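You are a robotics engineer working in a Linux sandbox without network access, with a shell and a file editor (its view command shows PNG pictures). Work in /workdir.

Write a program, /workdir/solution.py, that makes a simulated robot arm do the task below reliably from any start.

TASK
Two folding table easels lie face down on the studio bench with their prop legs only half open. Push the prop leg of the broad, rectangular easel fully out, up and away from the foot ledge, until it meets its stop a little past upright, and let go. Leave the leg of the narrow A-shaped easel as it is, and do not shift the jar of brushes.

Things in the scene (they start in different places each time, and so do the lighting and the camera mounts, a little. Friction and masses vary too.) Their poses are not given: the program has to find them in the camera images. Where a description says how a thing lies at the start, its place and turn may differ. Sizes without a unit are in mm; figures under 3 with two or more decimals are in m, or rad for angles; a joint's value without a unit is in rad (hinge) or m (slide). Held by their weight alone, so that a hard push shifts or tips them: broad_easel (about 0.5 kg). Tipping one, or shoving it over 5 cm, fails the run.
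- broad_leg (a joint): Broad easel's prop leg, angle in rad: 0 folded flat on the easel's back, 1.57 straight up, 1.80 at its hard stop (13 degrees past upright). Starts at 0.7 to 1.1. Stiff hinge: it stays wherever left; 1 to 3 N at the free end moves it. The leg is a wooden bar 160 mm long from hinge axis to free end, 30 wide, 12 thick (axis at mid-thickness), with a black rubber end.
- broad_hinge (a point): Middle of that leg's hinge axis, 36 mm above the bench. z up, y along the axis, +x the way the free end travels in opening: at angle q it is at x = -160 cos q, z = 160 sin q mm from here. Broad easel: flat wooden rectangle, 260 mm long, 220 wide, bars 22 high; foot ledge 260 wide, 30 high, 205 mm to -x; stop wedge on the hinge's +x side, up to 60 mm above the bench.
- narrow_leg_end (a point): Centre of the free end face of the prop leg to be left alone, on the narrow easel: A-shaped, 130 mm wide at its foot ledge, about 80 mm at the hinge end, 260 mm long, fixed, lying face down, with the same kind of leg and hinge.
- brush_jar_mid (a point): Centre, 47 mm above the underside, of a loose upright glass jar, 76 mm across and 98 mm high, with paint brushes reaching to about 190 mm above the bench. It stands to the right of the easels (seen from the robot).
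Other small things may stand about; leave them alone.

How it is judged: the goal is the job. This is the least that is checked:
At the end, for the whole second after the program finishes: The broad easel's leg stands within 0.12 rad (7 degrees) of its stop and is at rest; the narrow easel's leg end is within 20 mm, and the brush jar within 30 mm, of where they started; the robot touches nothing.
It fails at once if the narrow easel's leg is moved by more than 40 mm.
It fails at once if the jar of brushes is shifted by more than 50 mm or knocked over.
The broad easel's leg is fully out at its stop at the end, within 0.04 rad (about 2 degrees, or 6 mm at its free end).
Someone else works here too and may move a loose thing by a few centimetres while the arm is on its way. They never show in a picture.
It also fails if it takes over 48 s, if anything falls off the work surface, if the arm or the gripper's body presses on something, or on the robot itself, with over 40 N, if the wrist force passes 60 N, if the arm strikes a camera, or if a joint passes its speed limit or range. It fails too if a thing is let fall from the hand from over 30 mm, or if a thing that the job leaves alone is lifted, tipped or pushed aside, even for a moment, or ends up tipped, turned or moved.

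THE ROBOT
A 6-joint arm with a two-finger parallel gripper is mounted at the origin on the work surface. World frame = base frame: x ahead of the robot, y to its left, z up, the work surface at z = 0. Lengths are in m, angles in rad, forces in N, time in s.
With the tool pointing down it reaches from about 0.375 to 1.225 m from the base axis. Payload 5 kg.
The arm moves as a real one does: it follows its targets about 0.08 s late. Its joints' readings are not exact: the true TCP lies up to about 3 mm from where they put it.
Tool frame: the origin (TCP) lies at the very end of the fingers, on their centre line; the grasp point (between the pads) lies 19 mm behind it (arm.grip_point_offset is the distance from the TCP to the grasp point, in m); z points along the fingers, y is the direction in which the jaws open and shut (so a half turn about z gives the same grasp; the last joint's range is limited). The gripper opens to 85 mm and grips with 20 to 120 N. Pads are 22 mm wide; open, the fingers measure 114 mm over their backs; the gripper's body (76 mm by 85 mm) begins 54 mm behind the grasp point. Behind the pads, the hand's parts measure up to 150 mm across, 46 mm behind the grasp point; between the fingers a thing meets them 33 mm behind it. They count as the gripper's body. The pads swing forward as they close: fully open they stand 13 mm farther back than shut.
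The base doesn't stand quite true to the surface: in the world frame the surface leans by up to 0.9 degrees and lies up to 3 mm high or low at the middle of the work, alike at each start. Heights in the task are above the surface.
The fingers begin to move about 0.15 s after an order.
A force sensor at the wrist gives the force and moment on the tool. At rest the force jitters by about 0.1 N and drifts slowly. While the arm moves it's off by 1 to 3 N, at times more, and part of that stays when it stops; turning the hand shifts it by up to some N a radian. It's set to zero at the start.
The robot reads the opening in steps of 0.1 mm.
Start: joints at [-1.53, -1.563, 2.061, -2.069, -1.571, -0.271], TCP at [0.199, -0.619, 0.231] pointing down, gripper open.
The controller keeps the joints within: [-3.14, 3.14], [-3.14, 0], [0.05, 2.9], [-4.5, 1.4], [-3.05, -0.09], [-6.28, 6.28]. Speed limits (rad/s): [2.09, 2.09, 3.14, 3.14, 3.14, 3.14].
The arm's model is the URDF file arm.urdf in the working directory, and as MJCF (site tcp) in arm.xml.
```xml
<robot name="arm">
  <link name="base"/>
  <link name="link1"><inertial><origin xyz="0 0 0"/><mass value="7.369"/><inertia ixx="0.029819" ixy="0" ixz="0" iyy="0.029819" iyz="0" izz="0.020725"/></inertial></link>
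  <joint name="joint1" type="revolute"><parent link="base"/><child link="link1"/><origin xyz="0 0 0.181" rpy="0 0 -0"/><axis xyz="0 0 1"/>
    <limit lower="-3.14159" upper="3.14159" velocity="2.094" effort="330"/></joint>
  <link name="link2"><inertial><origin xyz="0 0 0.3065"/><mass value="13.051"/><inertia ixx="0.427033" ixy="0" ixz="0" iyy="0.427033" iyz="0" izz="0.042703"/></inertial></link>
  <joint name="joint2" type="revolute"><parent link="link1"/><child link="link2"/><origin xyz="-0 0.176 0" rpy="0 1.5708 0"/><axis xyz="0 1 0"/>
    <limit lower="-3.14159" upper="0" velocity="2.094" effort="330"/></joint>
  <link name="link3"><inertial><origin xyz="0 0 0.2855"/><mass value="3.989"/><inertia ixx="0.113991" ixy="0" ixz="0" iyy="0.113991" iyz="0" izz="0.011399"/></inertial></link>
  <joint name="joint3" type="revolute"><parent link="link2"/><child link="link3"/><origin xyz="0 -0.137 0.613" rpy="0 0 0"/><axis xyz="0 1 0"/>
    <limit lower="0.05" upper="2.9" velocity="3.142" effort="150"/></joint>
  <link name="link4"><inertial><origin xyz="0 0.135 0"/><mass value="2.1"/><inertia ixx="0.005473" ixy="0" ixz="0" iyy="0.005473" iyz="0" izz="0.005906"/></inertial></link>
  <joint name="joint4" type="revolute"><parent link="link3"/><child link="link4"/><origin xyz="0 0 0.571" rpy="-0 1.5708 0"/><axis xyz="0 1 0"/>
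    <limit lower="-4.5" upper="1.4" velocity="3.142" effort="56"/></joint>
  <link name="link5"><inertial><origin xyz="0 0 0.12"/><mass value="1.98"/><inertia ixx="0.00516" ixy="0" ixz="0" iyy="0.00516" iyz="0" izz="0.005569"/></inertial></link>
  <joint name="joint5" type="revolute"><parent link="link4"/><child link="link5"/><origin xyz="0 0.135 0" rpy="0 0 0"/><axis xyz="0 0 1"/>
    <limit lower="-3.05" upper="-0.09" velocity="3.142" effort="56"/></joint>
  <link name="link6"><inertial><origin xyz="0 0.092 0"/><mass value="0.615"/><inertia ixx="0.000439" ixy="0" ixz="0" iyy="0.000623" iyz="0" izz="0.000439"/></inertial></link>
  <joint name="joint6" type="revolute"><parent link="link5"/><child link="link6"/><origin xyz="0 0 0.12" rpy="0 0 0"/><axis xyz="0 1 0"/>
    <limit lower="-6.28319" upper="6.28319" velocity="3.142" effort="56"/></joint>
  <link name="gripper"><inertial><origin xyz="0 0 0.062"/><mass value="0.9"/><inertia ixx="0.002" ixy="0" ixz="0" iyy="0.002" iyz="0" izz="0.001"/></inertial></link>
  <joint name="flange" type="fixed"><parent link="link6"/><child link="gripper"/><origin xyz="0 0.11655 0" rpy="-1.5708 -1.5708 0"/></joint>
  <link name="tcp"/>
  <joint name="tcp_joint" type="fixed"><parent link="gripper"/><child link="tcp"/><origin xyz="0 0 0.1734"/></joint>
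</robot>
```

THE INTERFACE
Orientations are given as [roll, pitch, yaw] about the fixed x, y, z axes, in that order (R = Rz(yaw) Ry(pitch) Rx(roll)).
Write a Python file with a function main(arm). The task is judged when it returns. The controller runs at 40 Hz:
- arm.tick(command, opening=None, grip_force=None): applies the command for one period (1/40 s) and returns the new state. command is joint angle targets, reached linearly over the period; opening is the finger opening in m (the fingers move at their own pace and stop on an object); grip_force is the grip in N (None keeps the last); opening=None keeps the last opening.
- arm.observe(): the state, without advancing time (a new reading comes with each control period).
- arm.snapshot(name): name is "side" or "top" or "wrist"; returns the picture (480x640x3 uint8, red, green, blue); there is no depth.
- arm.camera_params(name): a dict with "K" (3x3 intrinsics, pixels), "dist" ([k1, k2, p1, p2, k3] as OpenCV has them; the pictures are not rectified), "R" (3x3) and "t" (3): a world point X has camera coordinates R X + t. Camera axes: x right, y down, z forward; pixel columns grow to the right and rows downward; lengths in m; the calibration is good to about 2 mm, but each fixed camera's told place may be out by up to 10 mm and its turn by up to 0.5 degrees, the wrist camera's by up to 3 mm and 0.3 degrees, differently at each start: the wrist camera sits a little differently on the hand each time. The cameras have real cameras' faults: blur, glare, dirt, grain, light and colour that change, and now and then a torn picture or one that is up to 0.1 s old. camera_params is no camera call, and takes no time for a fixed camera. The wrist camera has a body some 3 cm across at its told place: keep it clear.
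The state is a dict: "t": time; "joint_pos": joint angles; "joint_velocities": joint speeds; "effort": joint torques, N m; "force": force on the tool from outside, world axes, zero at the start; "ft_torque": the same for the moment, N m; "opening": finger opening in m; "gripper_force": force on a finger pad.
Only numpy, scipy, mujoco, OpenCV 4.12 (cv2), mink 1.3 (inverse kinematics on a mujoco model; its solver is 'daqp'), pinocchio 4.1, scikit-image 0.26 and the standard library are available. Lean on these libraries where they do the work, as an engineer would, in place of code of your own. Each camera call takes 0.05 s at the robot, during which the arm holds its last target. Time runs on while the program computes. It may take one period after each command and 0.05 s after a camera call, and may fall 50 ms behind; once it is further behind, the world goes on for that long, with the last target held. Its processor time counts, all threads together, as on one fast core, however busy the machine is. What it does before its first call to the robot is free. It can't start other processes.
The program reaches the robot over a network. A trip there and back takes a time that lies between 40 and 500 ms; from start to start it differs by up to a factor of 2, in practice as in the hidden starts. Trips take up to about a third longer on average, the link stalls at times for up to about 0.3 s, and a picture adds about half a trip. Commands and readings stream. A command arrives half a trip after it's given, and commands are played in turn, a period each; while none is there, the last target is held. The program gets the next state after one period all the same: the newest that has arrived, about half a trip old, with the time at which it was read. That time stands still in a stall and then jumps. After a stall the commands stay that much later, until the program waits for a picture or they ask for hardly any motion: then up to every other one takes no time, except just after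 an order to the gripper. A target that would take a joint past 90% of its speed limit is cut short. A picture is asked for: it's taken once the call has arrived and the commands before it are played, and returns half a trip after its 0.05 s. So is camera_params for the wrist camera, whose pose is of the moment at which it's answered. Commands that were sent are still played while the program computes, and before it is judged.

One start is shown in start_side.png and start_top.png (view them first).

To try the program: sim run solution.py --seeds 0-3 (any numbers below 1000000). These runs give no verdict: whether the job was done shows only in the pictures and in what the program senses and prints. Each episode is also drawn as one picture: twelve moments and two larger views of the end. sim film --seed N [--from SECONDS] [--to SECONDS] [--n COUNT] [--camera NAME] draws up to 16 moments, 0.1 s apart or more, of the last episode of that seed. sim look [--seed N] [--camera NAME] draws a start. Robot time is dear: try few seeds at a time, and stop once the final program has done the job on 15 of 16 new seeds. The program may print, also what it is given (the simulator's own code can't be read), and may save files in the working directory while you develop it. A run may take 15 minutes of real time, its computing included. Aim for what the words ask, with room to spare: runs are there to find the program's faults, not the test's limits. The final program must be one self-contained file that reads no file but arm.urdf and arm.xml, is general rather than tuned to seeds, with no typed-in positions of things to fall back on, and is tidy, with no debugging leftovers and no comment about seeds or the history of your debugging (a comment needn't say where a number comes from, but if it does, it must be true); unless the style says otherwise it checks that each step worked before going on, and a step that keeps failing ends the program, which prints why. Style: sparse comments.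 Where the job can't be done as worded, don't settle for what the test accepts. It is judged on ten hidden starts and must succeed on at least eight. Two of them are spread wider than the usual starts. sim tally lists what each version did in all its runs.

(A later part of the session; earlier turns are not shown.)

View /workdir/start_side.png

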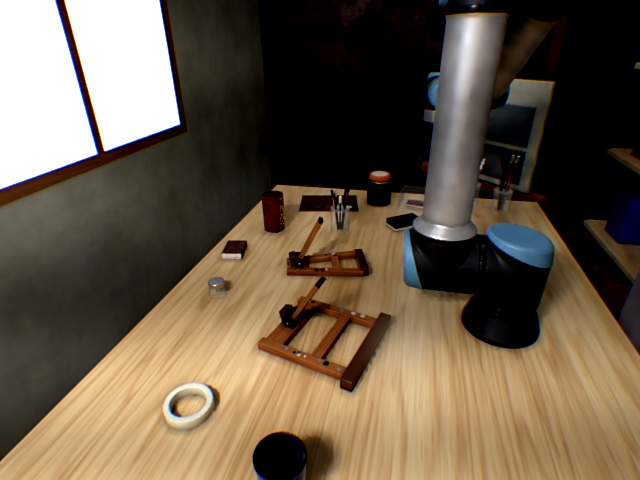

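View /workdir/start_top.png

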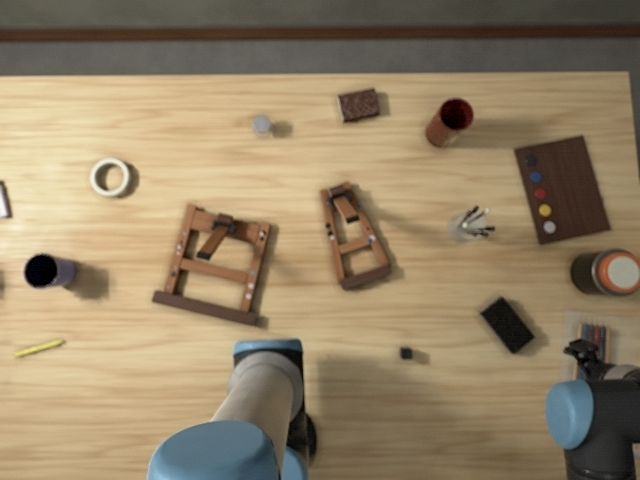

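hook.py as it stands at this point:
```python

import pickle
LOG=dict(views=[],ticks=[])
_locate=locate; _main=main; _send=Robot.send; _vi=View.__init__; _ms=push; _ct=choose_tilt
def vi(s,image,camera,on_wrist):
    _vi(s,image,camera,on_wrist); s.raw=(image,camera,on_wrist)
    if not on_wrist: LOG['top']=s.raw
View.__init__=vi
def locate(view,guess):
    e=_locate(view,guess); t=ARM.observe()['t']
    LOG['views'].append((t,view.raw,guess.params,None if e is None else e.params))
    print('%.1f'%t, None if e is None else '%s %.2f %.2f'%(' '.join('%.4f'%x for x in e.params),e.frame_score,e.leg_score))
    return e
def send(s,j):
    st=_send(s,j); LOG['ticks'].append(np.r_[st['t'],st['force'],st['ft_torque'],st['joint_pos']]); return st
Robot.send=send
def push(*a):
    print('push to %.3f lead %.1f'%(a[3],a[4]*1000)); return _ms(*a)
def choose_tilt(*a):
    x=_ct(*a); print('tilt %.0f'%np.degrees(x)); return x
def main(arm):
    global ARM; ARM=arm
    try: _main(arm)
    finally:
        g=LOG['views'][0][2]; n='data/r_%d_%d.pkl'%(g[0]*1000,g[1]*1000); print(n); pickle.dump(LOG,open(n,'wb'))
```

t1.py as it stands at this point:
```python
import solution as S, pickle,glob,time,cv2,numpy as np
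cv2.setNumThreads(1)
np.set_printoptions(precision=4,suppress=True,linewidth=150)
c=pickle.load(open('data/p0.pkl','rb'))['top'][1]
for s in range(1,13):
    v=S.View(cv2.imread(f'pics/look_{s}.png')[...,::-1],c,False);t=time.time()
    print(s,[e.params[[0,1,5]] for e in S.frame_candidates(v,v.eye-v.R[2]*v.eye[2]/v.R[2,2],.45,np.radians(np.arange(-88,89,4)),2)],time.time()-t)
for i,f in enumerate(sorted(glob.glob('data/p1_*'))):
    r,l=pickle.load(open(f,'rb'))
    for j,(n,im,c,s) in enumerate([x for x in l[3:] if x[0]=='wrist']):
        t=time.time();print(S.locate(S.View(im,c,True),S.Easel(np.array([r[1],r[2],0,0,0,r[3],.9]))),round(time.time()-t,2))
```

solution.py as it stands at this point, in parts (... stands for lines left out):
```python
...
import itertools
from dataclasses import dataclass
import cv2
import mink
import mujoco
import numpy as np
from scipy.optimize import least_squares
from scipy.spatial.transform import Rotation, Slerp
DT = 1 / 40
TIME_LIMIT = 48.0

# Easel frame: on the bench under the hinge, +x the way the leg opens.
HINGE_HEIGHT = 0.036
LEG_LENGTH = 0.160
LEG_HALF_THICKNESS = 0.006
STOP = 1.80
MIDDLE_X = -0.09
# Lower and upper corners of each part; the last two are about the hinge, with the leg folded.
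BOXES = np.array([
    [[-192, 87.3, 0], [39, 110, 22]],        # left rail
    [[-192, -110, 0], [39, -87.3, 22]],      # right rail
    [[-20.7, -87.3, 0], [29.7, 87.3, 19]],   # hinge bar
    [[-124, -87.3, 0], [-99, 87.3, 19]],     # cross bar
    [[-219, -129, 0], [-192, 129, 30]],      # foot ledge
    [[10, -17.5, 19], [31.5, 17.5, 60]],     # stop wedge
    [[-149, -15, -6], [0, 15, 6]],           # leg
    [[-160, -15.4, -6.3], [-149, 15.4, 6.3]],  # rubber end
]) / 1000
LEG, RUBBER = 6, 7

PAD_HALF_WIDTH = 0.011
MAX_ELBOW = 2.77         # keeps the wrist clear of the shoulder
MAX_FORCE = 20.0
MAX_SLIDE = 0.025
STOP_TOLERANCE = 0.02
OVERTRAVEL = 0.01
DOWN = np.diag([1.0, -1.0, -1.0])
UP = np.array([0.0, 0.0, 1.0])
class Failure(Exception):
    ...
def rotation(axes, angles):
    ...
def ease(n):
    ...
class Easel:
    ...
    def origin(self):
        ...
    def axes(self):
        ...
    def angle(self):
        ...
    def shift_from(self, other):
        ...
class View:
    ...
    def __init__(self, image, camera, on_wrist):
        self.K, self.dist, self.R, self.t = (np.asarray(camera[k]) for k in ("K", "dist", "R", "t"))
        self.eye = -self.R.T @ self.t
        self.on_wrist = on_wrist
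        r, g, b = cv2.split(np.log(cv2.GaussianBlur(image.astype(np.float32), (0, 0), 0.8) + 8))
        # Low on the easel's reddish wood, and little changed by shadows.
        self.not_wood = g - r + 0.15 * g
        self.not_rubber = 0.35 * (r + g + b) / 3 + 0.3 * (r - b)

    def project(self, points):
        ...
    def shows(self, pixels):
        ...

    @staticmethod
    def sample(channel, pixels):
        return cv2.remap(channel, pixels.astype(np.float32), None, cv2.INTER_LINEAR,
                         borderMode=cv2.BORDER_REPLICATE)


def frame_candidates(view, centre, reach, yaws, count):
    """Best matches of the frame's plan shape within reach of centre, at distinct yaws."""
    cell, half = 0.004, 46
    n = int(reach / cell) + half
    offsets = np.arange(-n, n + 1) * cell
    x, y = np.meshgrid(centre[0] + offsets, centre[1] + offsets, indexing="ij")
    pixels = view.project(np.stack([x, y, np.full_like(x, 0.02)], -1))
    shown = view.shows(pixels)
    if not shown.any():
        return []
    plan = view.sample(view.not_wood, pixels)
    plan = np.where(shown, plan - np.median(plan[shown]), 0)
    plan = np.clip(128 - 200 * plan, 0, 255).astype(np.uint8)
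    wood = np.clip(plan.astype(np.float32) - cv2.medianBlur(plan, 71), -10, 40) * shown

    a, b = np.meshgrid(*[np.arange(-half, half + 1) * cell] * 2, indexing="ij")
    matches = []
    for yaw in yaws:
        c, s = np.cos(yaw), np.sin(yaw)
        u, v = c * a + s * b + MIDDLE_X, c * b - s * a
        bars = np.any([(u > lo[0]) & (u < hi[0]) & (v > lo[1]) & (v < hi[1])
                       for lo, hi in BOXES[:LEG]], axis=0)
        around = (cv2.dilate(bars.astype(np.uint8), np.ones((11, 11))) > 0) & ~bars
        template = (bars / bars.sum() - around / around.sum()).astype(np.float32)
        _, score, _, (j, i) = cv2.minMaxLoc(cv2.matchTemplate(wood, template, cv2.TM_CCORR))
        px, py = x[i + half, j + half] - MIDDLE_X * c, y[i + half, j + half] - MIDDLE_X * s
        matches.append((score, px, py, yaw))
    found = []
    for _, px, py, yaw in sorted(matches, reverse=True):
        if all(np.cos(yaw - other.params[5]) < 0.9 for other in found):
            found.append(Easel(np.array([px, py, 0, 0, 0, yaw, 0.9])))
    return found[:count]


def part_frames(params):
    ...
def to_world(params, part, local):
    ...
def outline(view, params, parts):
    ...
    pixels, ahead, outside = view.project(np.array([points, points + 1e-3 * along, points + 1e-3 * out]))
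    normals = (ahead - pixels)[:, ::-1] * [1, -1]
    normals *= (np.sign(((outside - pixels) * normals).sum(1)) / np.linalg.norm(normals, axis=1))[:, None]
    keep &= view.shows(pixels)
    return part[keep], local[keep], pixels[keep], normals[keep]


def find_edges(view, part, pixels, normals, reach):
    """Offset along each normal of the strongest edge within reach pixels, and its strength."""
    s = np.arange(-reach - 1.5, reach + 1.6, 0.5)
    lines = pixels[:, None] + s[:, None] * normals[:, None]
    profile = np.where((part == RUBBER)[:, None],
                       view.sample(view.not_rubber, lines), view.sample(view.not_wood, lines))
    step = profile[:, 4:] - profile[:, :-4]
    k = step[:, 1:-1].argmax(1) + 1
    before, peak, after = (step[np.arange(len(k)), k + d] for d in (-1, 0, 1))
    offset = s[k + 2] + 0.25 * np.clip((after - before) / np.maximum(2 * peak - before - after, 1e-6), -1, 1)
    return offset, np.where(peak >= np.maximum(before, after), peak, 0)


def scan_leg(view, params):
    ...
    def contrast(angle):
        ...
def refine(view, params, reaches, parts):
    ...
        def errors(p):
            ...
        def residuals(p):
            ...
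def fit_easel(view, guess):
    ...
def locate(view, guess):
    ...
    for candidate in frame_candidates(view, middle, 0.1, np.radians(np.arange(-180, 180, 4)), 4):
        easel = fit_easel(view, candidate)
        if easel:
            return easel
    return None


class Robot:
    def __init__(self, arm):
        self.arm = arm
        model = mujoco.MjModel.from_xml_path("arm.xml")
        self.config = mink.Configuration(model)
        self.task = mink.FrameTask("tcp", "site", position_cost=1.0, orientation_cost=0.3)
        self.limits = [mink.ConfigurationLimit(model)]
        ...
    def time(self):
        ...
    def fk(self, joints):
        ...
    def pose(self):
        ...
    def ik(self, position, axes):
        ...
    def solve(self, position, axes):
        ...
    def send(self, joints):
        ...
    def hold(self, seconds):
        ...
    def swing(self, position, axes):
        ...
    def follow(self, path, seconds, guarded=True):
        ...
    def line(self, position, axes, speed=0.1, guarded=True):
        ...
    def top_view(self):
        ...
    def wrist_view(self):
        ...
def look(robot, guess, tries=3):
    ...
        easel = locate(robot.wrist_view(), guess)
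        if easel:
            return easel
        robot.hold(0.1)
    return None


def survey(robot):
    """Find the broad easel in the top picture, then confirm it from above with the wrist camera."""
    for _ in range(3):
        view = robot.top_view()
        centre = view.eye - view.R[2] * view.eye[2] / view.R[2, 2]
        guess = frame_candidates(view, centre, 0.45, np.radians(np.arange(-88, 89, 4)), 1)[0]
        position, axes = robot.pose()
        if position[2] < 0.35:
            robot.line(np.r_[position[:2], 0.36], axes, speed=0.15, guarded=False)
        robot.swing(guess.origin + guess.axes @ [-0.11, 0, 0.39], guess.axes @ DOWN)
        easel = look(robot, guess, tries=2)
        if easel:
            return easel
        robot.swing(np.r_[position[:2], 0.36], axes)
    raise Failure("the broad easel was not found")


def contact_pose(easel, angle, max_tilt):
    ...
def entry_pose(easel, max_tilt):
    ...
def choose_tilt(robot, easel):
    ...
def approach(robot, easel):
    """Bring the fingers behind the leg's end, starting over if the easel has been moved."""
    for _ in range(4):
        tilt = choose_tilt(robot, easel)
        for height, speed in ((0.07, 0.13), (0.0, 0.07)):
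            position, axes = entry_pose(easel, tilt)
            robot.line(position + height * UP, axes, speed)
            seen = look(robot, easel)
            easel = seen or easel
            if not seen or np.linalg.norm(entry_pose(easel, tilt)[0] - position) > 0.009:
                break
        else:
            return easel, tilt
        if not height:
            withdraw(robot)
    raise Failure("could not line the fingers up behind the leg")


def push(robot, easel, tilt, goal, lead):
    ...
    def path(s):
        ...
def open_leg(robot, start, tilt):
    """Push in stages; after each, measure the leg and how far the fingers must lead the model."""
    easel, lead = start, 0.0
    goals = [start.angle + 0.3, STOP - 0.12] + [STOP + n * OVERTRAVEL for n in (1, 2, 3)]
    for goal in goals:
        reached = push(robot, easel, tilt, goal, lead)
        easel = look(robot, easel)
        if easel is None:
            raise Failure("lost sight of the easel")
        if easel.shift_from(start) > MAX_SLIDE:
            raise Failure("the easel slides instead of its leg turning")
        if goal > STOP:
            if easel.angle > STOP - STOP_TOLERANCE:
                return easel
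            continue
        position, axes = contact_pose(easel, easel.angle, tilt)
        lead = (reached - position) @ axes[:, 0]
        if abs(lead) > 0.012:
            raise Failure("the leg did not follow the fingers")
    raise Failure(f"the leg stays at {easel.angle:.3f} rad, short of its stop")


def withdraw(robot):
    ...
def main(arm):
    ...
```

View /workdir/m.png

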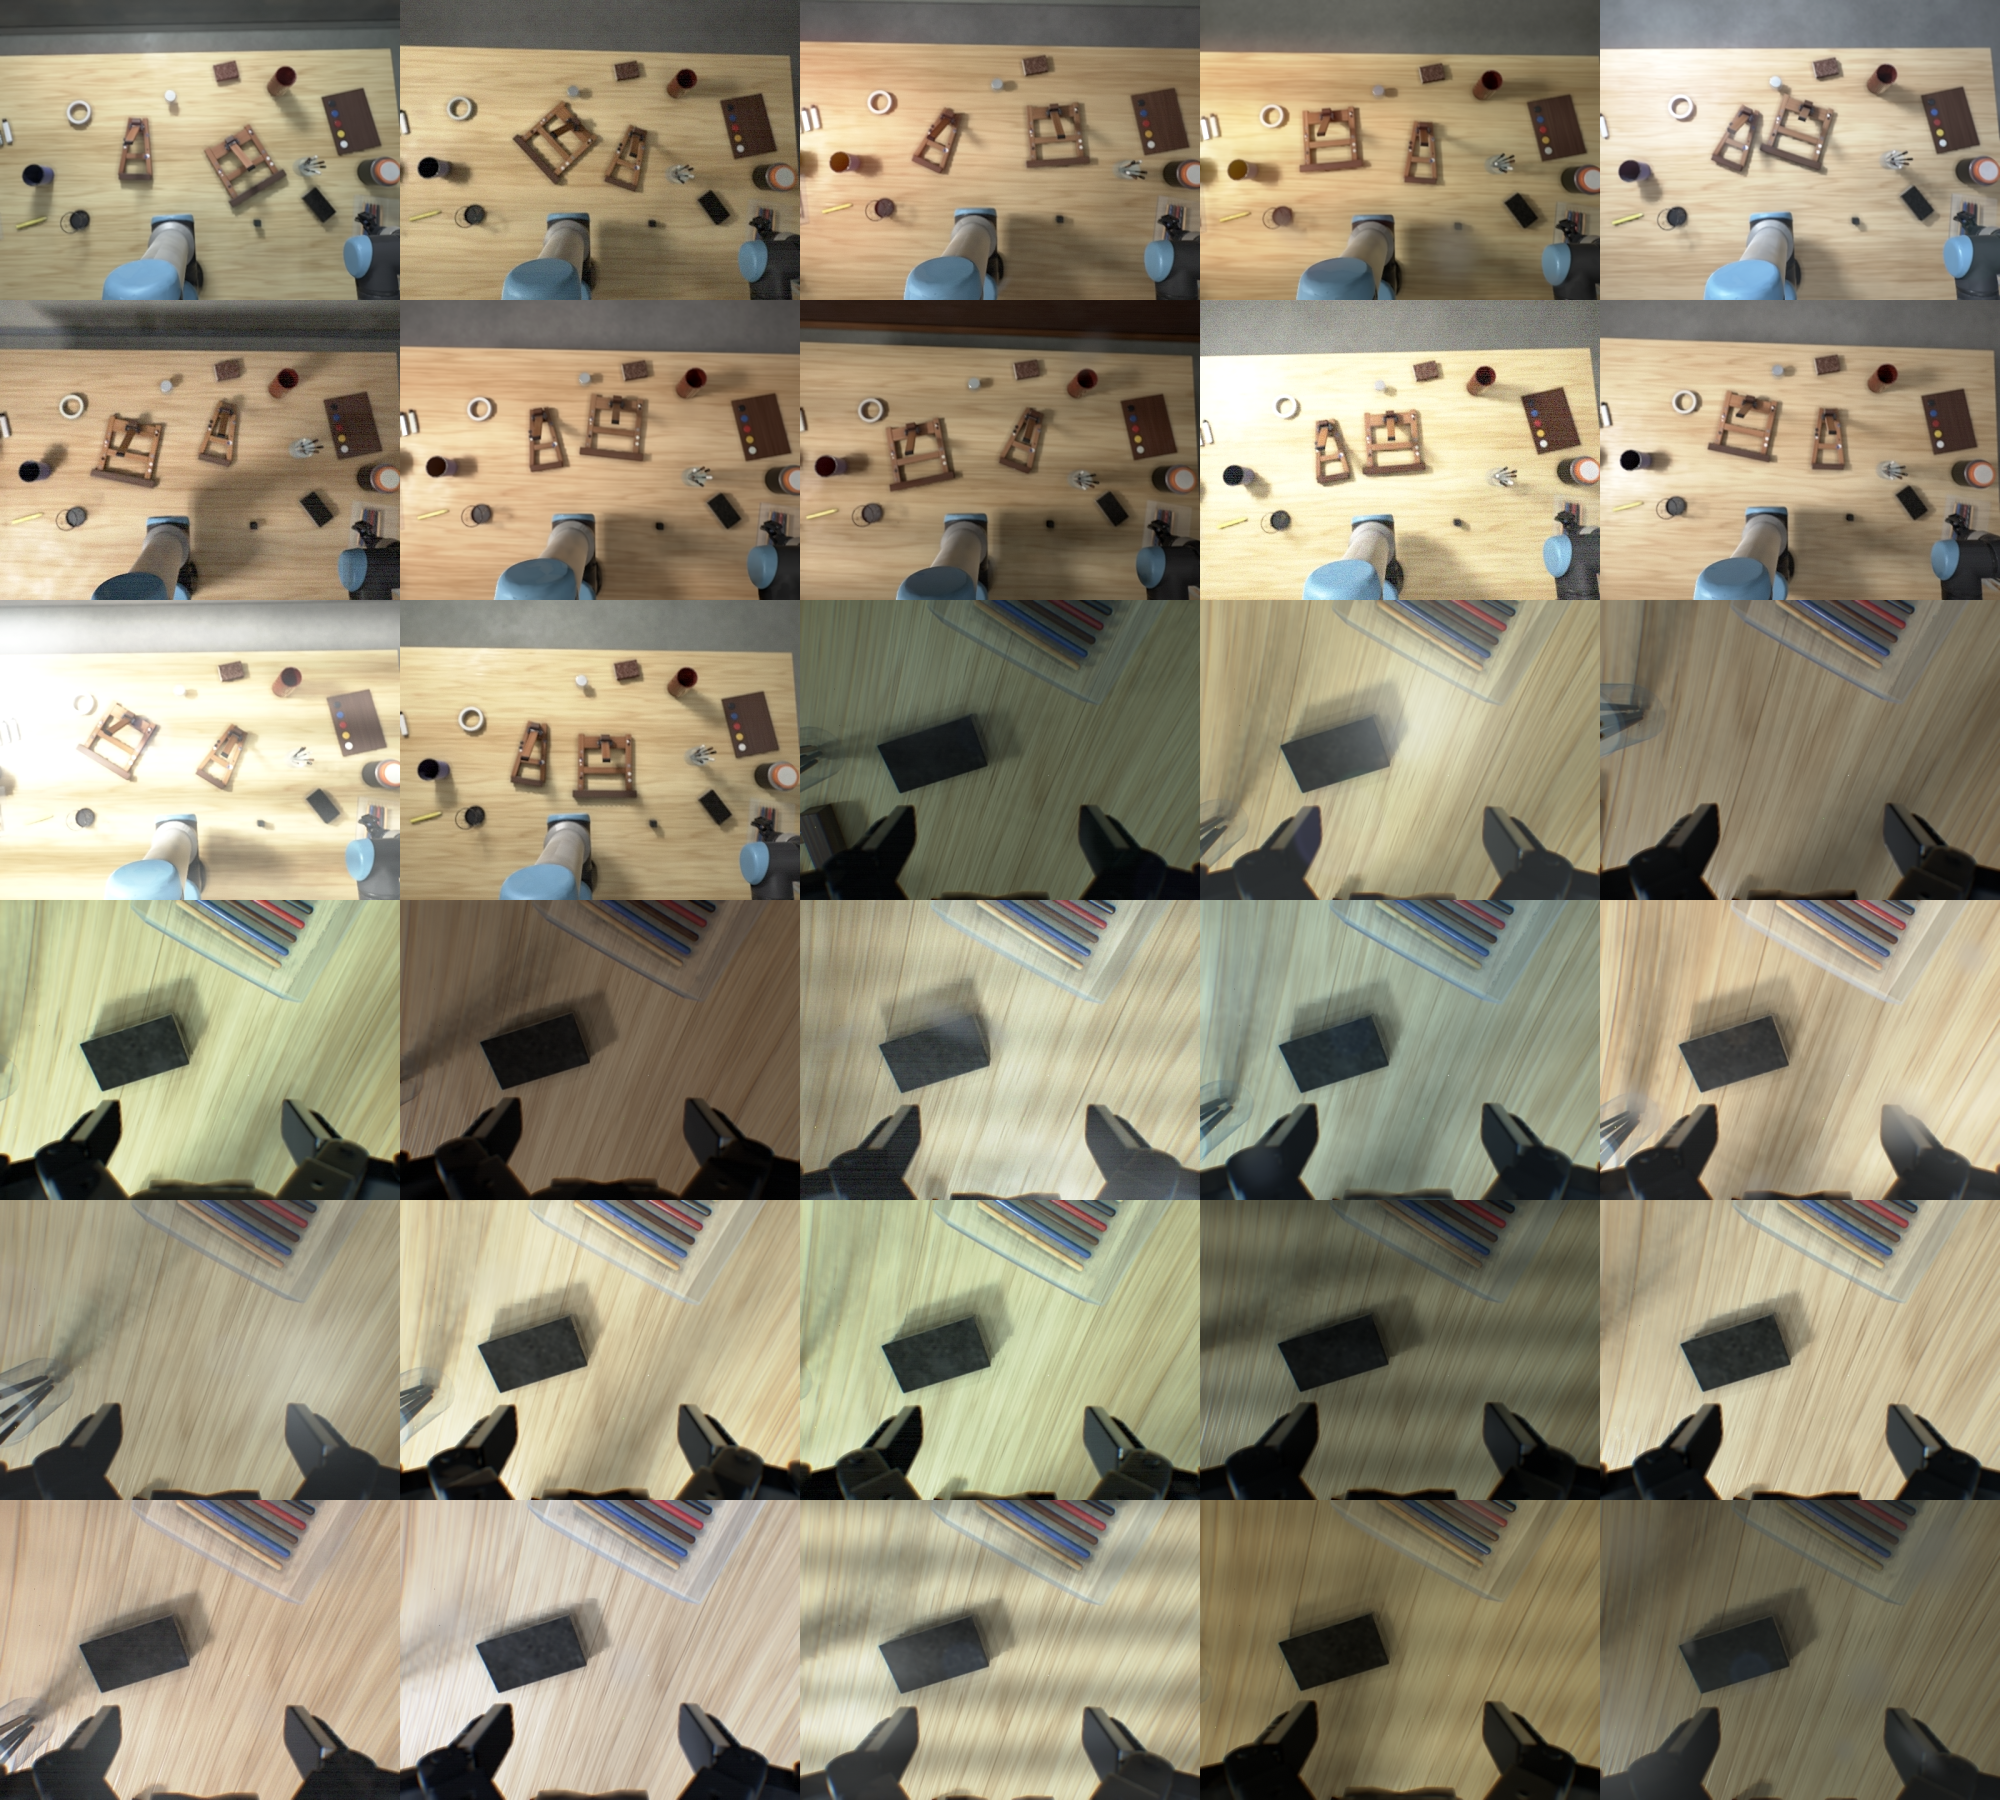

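```bash
cd /workdir; rm tops/*; for i in $(seq 1 12) $(seq 43 90); do cp pics/look_$i.png tops/; done; cat > t4.py <<'E'
import solution as S,pickle,numpy as np,cv2,glob
np.set_printoptions(precision=3,suppress=True,linewidth=170)
D=[]
for f in sorted(glob.glob('data/r_*')):
    L=pickle.load(open(f,'rb'))
    for k,(t,raw,g,p) in enumerate(L['views']):
        if p is None:
            if '655_' in f and k in(1,4): p=np.array([0.661,-0.129,-0.002,0.005,0.001,-0.349,1.104])
            elif '591_' in f and k in(0,1,2): p=np.array([0.591,0.171,0.006,0.001,0.004,-0.196,.77])
            else: continue
            v=S.View(*raw)
            if '591_' in f: p[6]=max(np.arange(.6,1.1,.01),key=lambda q:S.refine(v,np.r_[p[:6],q],(2,),range(8)).leg_score)
            e=S.refine(v,p,(4,3,3),range(8));print(f,k,e);p=e.params
        D.append((f,raw,g,p))
pickle.dump(D,open('data/set.pkl','wb'));print(len(D))
P={}
for f,raw,g,p in D:
    v=S.View(*raw);pa,_,px,n=S.outline(v,p,range(7));Lg=np.log(cv2.GaussianBlur(raw[0].astype('f4'),(0,0),.8)+8)
    s=np.arange(-14,14.1,1);P.setdefault(f,[]).append(v.sample(Lg,px[:,None]+s[:,None]*n[:,None]))
P={f:np.vstack(x) for f,x in P.items()}
for h in(1,2):
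  for b in(0,.15,.3,.45,.6):
    for l in(-.05,0,.05,.1,.15,.25):
        r=[];m=[]
        for f,x in P.items():
            y=x@[-(1-b),1+l,-b];st=y[:,2*h:]-y[:,:-2*h];r.append((abs(st.argmax(1)-(14-h))<=1).mean());m.append(np.percentile(st[:,13-h:16-h].max(1),20))
        print(h,b,l,np.array(r),round(np.mean(r),3),np.round(min(m),3))
E
python t4.py
```

```text
data/r_591_155.pkl 0 Easel(params=array([ 0.59 ,  0.171,  0.007, -0.002,  0.007, -0.196,  0.742]), frame_score=np.float64(0.6524390243902439), leg_score=np.float64(0.8653846153846154))
data/r_591_155.pkl 1 Easel(params=array([ 0.59 ,  0.171,  0.007, -0.002,  0.007, -0.197,  0.742]), frame_score=np.float64(0.6422764227642277), leg_score=np.float64(0.8653846153846154))
data/r_591_155.pkl 2 Easel(params=array([ 0.59 ,  0.171,  0.007, -0.002,  0.006, -0.197,  0.744]), frame_score=np.float64(0.6374745417515275), leg_score=np.float64(0.8653846153846154))
data/r_655_-131.pkl 1 Easel(params=array([ 0.661, -0.129, -0.002,  0.005, -0.001, -0.349,  1.106]), frame_score=np.float64(0.6459016393442623), leg_score=np.float64(1.0))
data/r_655_-131.pkl 4 Easel(params=array([ 0.661, -0.129, -0.002,  0.005, -0.001, -0.349,  1.107]), frame_score=np.float64(0.6327868852459017), leg_score=np.float64(1.0))
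41
1 0 -0.05 [0.726 0.895 0.724 0.835 0.836 0.748 0.755 0.649] 0.771 0.017
1 0 0 [0.753 0.896 0.764 0.863 0.855 0.769 0.759 0.65 ] 0.788 0.02
1 0 0.05 [0.772 0.896 0.765 0.87  0.871 0.789 0.755 0.652] 0.796 0.024
1 0 0.1 [0.777 0.892 0.747 0.871 0.868 0.793 0.75  0.634] 0.791 0.024
1 0 0.15 [0.772 0.885 0.715 0.862 0.862 0.794 0.745 0.624] 0.782 0.022
1 0 0.25 [0.751 0.855 0.66  0.842 0.846 0.786 0.738 0.61 ] 0.761 0.013
1 0.15 -0.05 [0.706 0.901 0.734 0.845 0.826 0.729 0.762 0.661] 0.771 0.016
1 0.15 0 [0.769 0.914 0.773 0.876 0.859 0.772 0.782 0.666] 0.801 0.019
1 0.15 0.05 [0.785 0.907 0.766 0.882 0.874 0.796 0.771 0.659] 0.805 0.021
1 0.15 0.1 [0.789 0.9   0.732 0.876 0.87  0.798 0.758 0.639] 0.795 0.019
1 0.15 0.15 [0.774 0.889 0.685 0.861 0.859 0.795 0.747 0.628] 0.78 0.015
1 0.15 0.25 [0.752 0.856 0.602 0.829 0.832 0.778 0.735 0.611] 0.75 0.008
1 0.3 -0.05 [0.67  0.861 0.714 0.841 0.746 0.674 0.735 0.665] 0.738 0.013
1 0.3 0 [0.766 0.912 0.744 0.883 0.827 0.734 0.797 0.674] 0.792 0.017
1 0.3 0.05 [0.796 0.91  0.739 0.883 0.857 0.772 0.781 0.661] 0.8 0.016
1 0.3 0.1 [0.798 0.895 0.693 0.87  0.857 0.794 0.76  0.642] 0.789 0.012
1 0.3 0.15 [0.782 0.881 0.641 0.851 0.835 0.789 0.744 0.624] 0.768 0.008
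1 0.3 0.25 [0.752 0.835 0.549 0.783 0.794 0.762 0.727 0.596] 0.725 0.001
1 0.45 -0.05 [0.614 0.745 0.595 0.741 0.534 0.549 0.543 0.636] 0.62 0.01
1 0.45 0 [0.705 0.828 0.643 0.86  0.646 0.658 0.701 0.658] 0.712 0.011
1 0.45 0.05 [0.763 0.866 0.635 0.862 0.754 0.702 0.74  0.651] 0.747 0.01
1 0.45 0.1 [0.79  0.871 0.595 0.825 0.762 0.749 0.735 0.625] 0.744 0.006
1 0.45 0.15 [0.781 0.847 0.548 0.784 0.747 0.756 0.725 0.598] 0.723 0.002
1 0.45 0.25 [0.754 0.798 0.492 0.714 0.703 0.715 0.703 0.56 ] 0.68 -0.004
1 0.6 -0.05 [0.534 0.43  0.267 0.438 0.257 0.298 0.305 0.383] 0.364 0.0
1 0.6 0 [0.621 0.618 0.341 0.567 0.34  0.448 0.435 0.515] 0.486 0.003
1 0.6 0.05 [0.685 0.693 0.399 0.649 0.44  0.553 0.567 0.548] 0.567 0.004
1 0.6 0.1 [0.723 0.722 0.437 0.669 0.536 0.608 0.632 0.556] 0.61 0.002
1 0.6 0.15 [0.748 0.733 0.435 0.668 0.564 0.647 0.647 0.543] 0.623 -0.001
1 0.6 0.25 [0.722 0.726 0.412 0.642 0.567 0.65  0.651 0.528] 0.612 -0.007
2 0 -0.05 [0.728 0.894 0.718 0.827 0.836 0.732 0.76  0.66 ] 0.769 0.028
2 0 0 [0.767 0.9   0.772 0.863 0.855 0.774 0.783 0.652] 0.796 0.034
2 0 0.05 [0.781 0.896 0.763 0.876 0.866 0.797 0.78  0.629] 0.798 0.039
2 0 0.1 [0.783 0.891 0.748 0.863 0.86  0.799 0.778 0.604] 0.791 0.034
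2 0 0.15 [0.774 0.877 0.72  0.852 0.841 0.788 0.767 0.596] 0.777 0.028
2 0 0.25 [0.755 0.839 0.651 0.812 0.824 0.765 0.746 0.579] 0.746 0.016
2 0.15 -0.05 [0.706 0.899 0.718 0.839 0.828 0.712 0.761 0.678] 0.768 0.026
2 0.15 0 [0.787 0.915 0.778 0.88  0.856 0.775 0.803 0.664] 0.807 0.032
2 0.15 0.05 [0.806 0.904 0.762 0.884 0.877 0.798 0.79  0.643] 0.808 0.034
2 0.15 0.1 [0.795 0.893 0.732 0.869 0.86  0.803 0.783 0.619] 0.794 0.026
2 0.15 0.15 [0.782 0.878 0.691 0.839 0.843 0.789 0.768 0.605] 0.774 0.021
2 0.15 0.25 [0.755 0.832 0.573 0.785 0.795 0.759 0.738 0.573] 0.726 0.007
2 0.3 -0.05 [0.668 0.882 0.703 0.844 0.764 0.674 0.737 0.666] 0.742 0.022
2 0.3 0 [0.784 0.918 0.762 0.895 0.846 0.748 0.798 0.687] 0.805 0.03
2 0.3 0.05 [0.813 0.912 0.73  0.876 0.86  0.778 0.793 0.66 ] 0.803 0.025
2 0.3 0.1 [0.805 0.892 0.67  0.847 0.842 0.8   0.77  0.632] 0.782 0.018
2 0.3 0.15 [0.788 0.866 0.598 0.812 0.809 0.779 0.751 0.606] 0.751 0.009
2 0.3 0.25 [0.757 0.812 0.502 0.726 0.745 0.737 0.722 0.563] 0.696 -0.003
2 0.45 -0.05 [0.612 0.788 0.597 0.8   0.541 0.559 0.55  0.664] 0.639 0.017
2 0.45 0 [0.711 0.851 0.618 0.875 0.707 0.675 0.703 0.689] 0.729 0.02
2 0.45 0.05 [0.789 0.88  0.597 0.832 0.751 0.738 0.749 0.662] 0.75 0.016
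2 0.45 0.1 [0.803 0.865 0.538 0.776 0.736 0.762 0.74  0.623] 0.73 0.01
2 0.45 0.15 [0.785 0.839 0.498 0.728 0.693 0.752 0.715 0.584] 0.699 0.002
2 0.45 0.25 [0.753 0.773 0.441 0.675 0.646 0.694 0.681 0.55 ] 0.652 -0.01
2 0.6 -0.05 [0.561 0.479 0.264 0.503 0.232 0.306 0.298 0.445] 0.386 0.001
2 0.6 0 [0.648 0.641 0.312 0.599 0.335 0.46  0.417 0.567] 0.497 0.004
2 0.6 0.05 [0.702 0.716 0.364 0.64  0.431 0.573 0.535 0.579] 0.567 0.006
2 0.6 0.1 [0.751 0.732 0.381 0.658 0.504 0.622 0.598 0.557] 0.6 0.003
2 0.6 0.15 [0.757 0.724 0.388 0.645 0.522 0.657 0.618 0.536] 0.606 -0.003
2 0.6 0.25 [0.73  0.695 0.371 0.62  0.538 0.617 0.617 0.524] 0.589 -0.016
```

```bash
cd /workdir; python - <<'E'
s=open('solution.py').read()
def rep(a,b):
    global s
    assert a in s,a
    s=s.replace(a,b)
rep("""        # Low on the easel's reddish wood, and little changed by shadows.
        self.not_wood = g - r + 0.15 * g
        self.not_rubber = 0.35 * (r + g + b) / 3 + 0.3 * (r - b)
""","""        self.brightness = (r + g + b) / 3
        # Low on the easel's reddish wood, and little changed by shadows.
        self.not_wood = 1.05 * g - 0.9 * r - 0.1 * b
        self.not_rubber = 0.2 * self.brightness + 0.15 * (r - b)
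""")
rep("view.sample(view.not_wood, pixels)","view.sample(view.not_wood + 0.15 * view.brightness, pixels)")
rep("def frame_candidates(view, centre, reach, yaws, count):","def frame_candidates(view, centre, reach, yaws):")
rep("found[:count]","found");rep("px, py, 0, 0, 0, yaw, 0.9]","px, py, 0, 0, 0, yaw, START_ANGLE]")
rep("STOP = 1.80\n","START_ANGLE = 0.9\nSTOP = 1.80\n")
rep("LEG, RUBBER = 6, 7\n","LEG, RUBBER = 6, 7\nMIN_EDGE = 0.02\n")
rep("np.radians(np.arange(-88, 89, 4)), 1)[0]","np.radians(np.arange(-88, 89, 4)))[0]")
a=s.index("def find_edges");b=s.index("class Robot")
s=s[:a]+'''def edge_steps(view, part, pixels, normals, reach):
    """Outward rise across each outline point, at half-pixel offsets from -reach to reach."""
    s = np.arange(-reach - 2, reach + 2.1, 0.5)
    lines = pixels[:, None] + s[:, None] * normals[:, None]
    along = (normals[:, ::-1] * [1, -1])[:, None]
    wood, rubber = (np.mean([view.sample(channel, lines + d * along) for d in (-1.5, 0, 1.5)], axis=0)
                    for channel in (view.not_wood, view.not_rubber))
    profile = np.where((part == RUBBER)[:, None], rubber, wood)
    rise = profile[:, 6:] - profile[:, :-6]
    return (rise[:, 2:] + 2 * rise[:, 1:-1] + rise[:, :-2]) / 4


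def find_edges(view, part, pixels, normals, reach):
    """Offset along each normal of the strongest edge within reach pixels, and its strength."""
    step = edge_steps(view, part, pixels, normals, reach + 0.5)
    k = step[:, 1:-1].argmax(1)
    before, peak, after = (step[np.arange(len(k)), k + d] for d in range(3))
    fraction = np.clip((after - before) / np.maximum(2 * peak - before - after, 1e-6), -1, 1)
    return 0.5 * k - reach + 0.25 * fraction, np.where(peak >= np.maximum(before, after), peak, 0)


def evidence(steps):
    """Saturating, so that a faint but whole outline beats a few strong edges."""
    return steps / (np.abs(steps) + 2 * MIN_EDGE)


def snap_frame(view, params):
    """Grid search over small shifts and turns for the most edge under the frame's outline."""
    reach = 30
    part, local, pixels, normals = outline(view, params, range(LEG))
    if len(part) < 40:
        return params
    steps = evidence(edge_steps(view, part, pixels, normals, reach))
    cells = np.diag([0.002, 0.002, 0, 0, 0, 0.015, 0])[[0, 1, 5]]
    slopes = np.array([((view.project(to_world(params + cell, part, local)) - pixels) * normals).sum(1)
                       for cell in cells])
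    grid = np.mgrid[-6:7, -6:7, -4:5].reshape(3, -1).T
    index = np.clip(np.rint(2 * (grid @ slopes + reach)).astype(int), 0, 4 * reach)
    return params + grid[steps[np.arange(len(part)), index].sum(1).argmax()] @ cells


def scan_leg(view, params, expected):
    """The leg angle near the expected one at which the rubber end's outline shows best."""
    def contrast(angle):
        part, _, pixels, normals = outline(view, np.r_[params[:6], angle], [RUBBER])
        if len(part) < 15:
            return -1
        return evidence(edge_steps(view, part, pixels, normals, 2).max(1)).mean()
    return max(np.arange(expected - 0.4, min(expected + 0.4, STOP + 0.08), 0.01), key=contrast)


def refine(view, params, reaches, parts):
    for reach in reaches:
        part, local, pixels, normals = outline(view, params, parts)
        if len(part) < 40:
            return Easel(params)
        offset, strength = find_edges(view, part, pixels, normals, reach)
        seen = strength > MIN_EDGE
        start = params

        def errors(p):
            return ((view.project(to_world(p, part, local)) - pixels) * normals).sum(1) - offset

        def residuals(p):
            e = errors(p)[seen]
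            lies_on_bench = np.r_[p[2] / 0.002, p[3:5] / 0.005]
            return np.r_[e / np.sqrt(1 + 4 * np.abs(e) / reach), lies_on_bench, p - start]

        params = least_squares(residuals, start, method="lm", ftol=1e-3, max_nfev=60).x
    depth = (to_world(params, part, local) - view.eye) @ view.R[2]
    good = seen & (np.abs(errors(params)) < np.maximum(1.5, 0.0012 * view.K[0, 0] / depth))
    scores = [good[m].sum() / max(m.sum(), 15) for m in (part < LEG, part == RUBBER)]
    return Easel(params, *scores)


def fit_easel(view, guess, expected):
    """Fit the frame and then the leg, starting from a guess within about a centimetre."""
    params = snap_frame(view, np.r_[guess.params[:6], expected])
    params = refine(view, params, (5, 4), range(LEG)).params
    params[6] = scan_leg(view, params, expected)
    return refine(view, params, (4, 3, 3), range(len(BOXES)))


def locate(view, guess, expected):
    """The easel in a wrist picture, even if it has been moved; None without a good match."""
    fits = [fit_easel(view, guess, expected)]
    if fits[0].frame_score < 0.7:
        middle = guess.origin + MIDDLE_X * guess.axes[:, 0]
        candidates = frame_candidates(view, middle, 0.1, np.radians(np.arange(-180, 180, 4)))
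        fits += [fit_easel(view, candidate, expected) for candidate in candidates[:3]]
    fits = [fit for fit in fits if fit.frame_score > 0.55 and fit.leg_score > 0.7]
    return max(fits, key=lambda fit: fit.frame_score, default=None)


'''+s[b:]
a=s.index("def look");b=s.index("def survey")
s=s[:a]+'''def look(robot, guess, expected):
    """Measure the easel, stepping sideways if need be to see past dirt or glare."""
    position, axes = robot.pose()
    for sideways in (0.0, 0.02, -0.02):
        if robot.time() > TIME_LIMIT - 6:
            raise Failure("out of time")
        if sideways:
            robot.line(position + sideways * axes[:, 1], axes, speed=0.05)
        robot.hold(0.35)
        easel = locate(robot.wrist_view(), guess, expected)
        if easel:
            return easel
    return None


'''+s[b:]
rep("look(robot, guess, tries=2)","look(robot, guess, START_ANGLE)")
rep("seen = look(robot, easel)","seen = look(robot, easel, easel.angle)")
rep("easel = look(robot, easel)","easel = look(robot, easel, goal)")
open('solution.py','w').write(s)
h=open('hook.py').read().replace("locate(view,guess)","locate(view,guess,x)");open('hook.py','w').write(h)
E
cat > t5.py <<'E'
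import os;os.environ['OMP_NUM_THREADS']=os.environ['OPENBLAS_NUM_THREADS']='1'
import solution as S,pickle,numpy as np,cv2,sys,time
from multiprocessing import Pool
cv2.setNumThreads(1)
np.set_printoptions(precision=3,suppress=True,linewidth=170)
D=pickle.load(open('data/set.pkl','rb'))
def aug(im,r):
    x=im.astype('f4');yy,xx=np.mgrid[:480,:640];m=x.mean((0,1))
    x=cv2.GaussianBlur(x,(0,0),r.uniform(.3,1.3))
    for i in range(2):
        a=r.uniform(.2,.7)*np.exp(-((xx-r.uniform(200,440))**2+(yy-r.uniform(80,320))**2)/2/r.uniform(20,60)**2)[...,None];x=x*(1-a)+a*m.mean()*1.4
    x=x*r.uniform(.55,1.25)*r.uniform(.88,1.12,3)*(1+r.uniform(0,.12)*np.sin(yy/14))[...,None]+r.normal(0,r.uniform(0,4),x.shape)
    return x.clip(0,255).astype('u1')
def one(a):
    i,k,A,off=a;r=np.random.default_rng(i*100+k);f,raw,g,p=D[i];v=S.View(aug(raw[0],r) if A else raw[0],*raw[1:])
    g=p.copy();g[:2]+=r.uniform(-off,off,2);g[5]+=r.uniform(-1,1)*off*5;g[2:5]=0
    t=time.process_time();e=S.locate(v,S.Easel(g),.9 if p[6]<1.12 else p[6]+r.uniform(-.05,.05));t=time.process_time()-t
    return np.r_[i,np.nan,np.nan,0,0,t] if e is None else np.r_[i,np.linalg.norm(e.params[:2]-p[:2])*1000,e.angle-p[6],e.frame_score,e.leg_score,t]
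with Pool(4) as P:
  for A,off,n in((0,.004,1),(0,.05,4),(1,.004,5),(1,.05,4)):
    R=np.array(P.map(one,[(i,k,A,off) for i in range(len(D)) for k in range(n)]));ok=~np.isnan(R[:,1]);bad=ok&((R[:,1]>4)|(abs(R[:,2])>.025))
    print(A,off,'found',ok.mean().round(3),'bad',bad.sum(),'of',len(R),'scores',np.percentile(R[ok,3:5],[0,10,50],axis=0).T.tolist(),'t',R[:,5].mean().round(2),R[:,5].max().round(2),'miss',R[~ok,0].astype(int));print(R[bad])
    if not A and n==1: print('at stop',[round(D[int(r[0])][3][6]+r[2],3) for r in R if D[int(r[0])][3][6]>1.75])
E
python t5.py
cat > t6.py <<'E'
import solution as S,pickle,numpy as np,cv2,glob
c=pickle.load(open('data/p0.pkl','rb'))['top'][1];o=[];E=[]
for f in sorted(glob.glob('tops/*'),key=lambda f:int(f[10:-4])):
    im=cv2.imread(f);v=S.View(im[...,::-1],c,False)
    e=S.frame_candidates(v,v.eye-v.R[2]*v.eye[2]/v.R[2,2],.45,np.radians(np.arange(-88,89,4)))[0];E.append(e.params[[0,1,5]])
    a,b=v.project(np.array([e.origin+[0,0,.02],e.origin+e.axes@[-.205,0,.02]])).astype(int);cv2.arrowedLine(im,tuple(b),tuple(a),(255,0,255),3)
    o.append(cv2.resize(im[100:360,130:530],(250,162),interpolation=cv2.INTER_AREA))
o+=[o[0]*0]*4;print(np.min(E,0),np.max(E,0));print([(i+1,np.round(e,2).tolist()) for i,e in enumerate(E) if np.hypot(*e[:2])<.56 or abs(e[2])>.7])
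cv2.imwrite('m.png',np.vstack([np.hstack(o[i:i+8]) for i in range(0,64,8)]))
E
python t6.py
```

View /workdir/m.png

```text
0 0.004 found 1.0 bad 0 of 41 scores [[0.659016393442623, 0.7916666666666666, 0.8838951310861424], [0.8846153846153846, 0.9807692307692307, 1.0]] t 0.19 1.08 miss []
[]
at stop [np.float64(1.794), np.float64(1.804), np.float64(1.791), np.float64(1.793), np.float64(1.791)]
0 0.05 found 1.0 bad 0 of 164 scores [[0.6557377049180327, 0.7916666666666666, 0.8838951310861424], [0.8846153846153846, 0.9807692307692307, 1.0]] t 1.02 2.51 miss []
[]
1 0.004 found 0.985 bad 0 of 205 scores [[0.5770491803278689, 0.6810065719024924, 0.8166558931264813], [0.7884615384615384, 0.8846153846153846, 1.0]] t 0.24 1.11 miss [2 3 3]
[]
1 0.05 found 0.988 bad 0 of 164 scores [[0.5718954248366013, 0.6727249736564805, 0.8208119068522932], [0.7884615384615384, 0.9038461538461539, 1.0]] t 1.01 1.47 miss [3 3]
[]
[ 0.47575231 -0.3644595  -0.83775804] [0.72269631 0.32660031 0.6981317 ]
[(1, [0.52, -0.21, 0.49]), (2, [0.6, 0.02, -0.84]), (12, [0.52, -0.1, 0.0]), (19, [0.56, -0.3, -0.77]), (24, [0.5, -0.2, -0.14]), (31, [0.51, -0.12, 0.14]), (36, [0.55, 0.07, -0.56]), (45, [0.54, 0.05, -0.28]), (48, [0.53, 0.11, -0.14]), (52, [0.53, -0.15, -0.49]), (54, [0.48, -0.18, 0.0])]
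```

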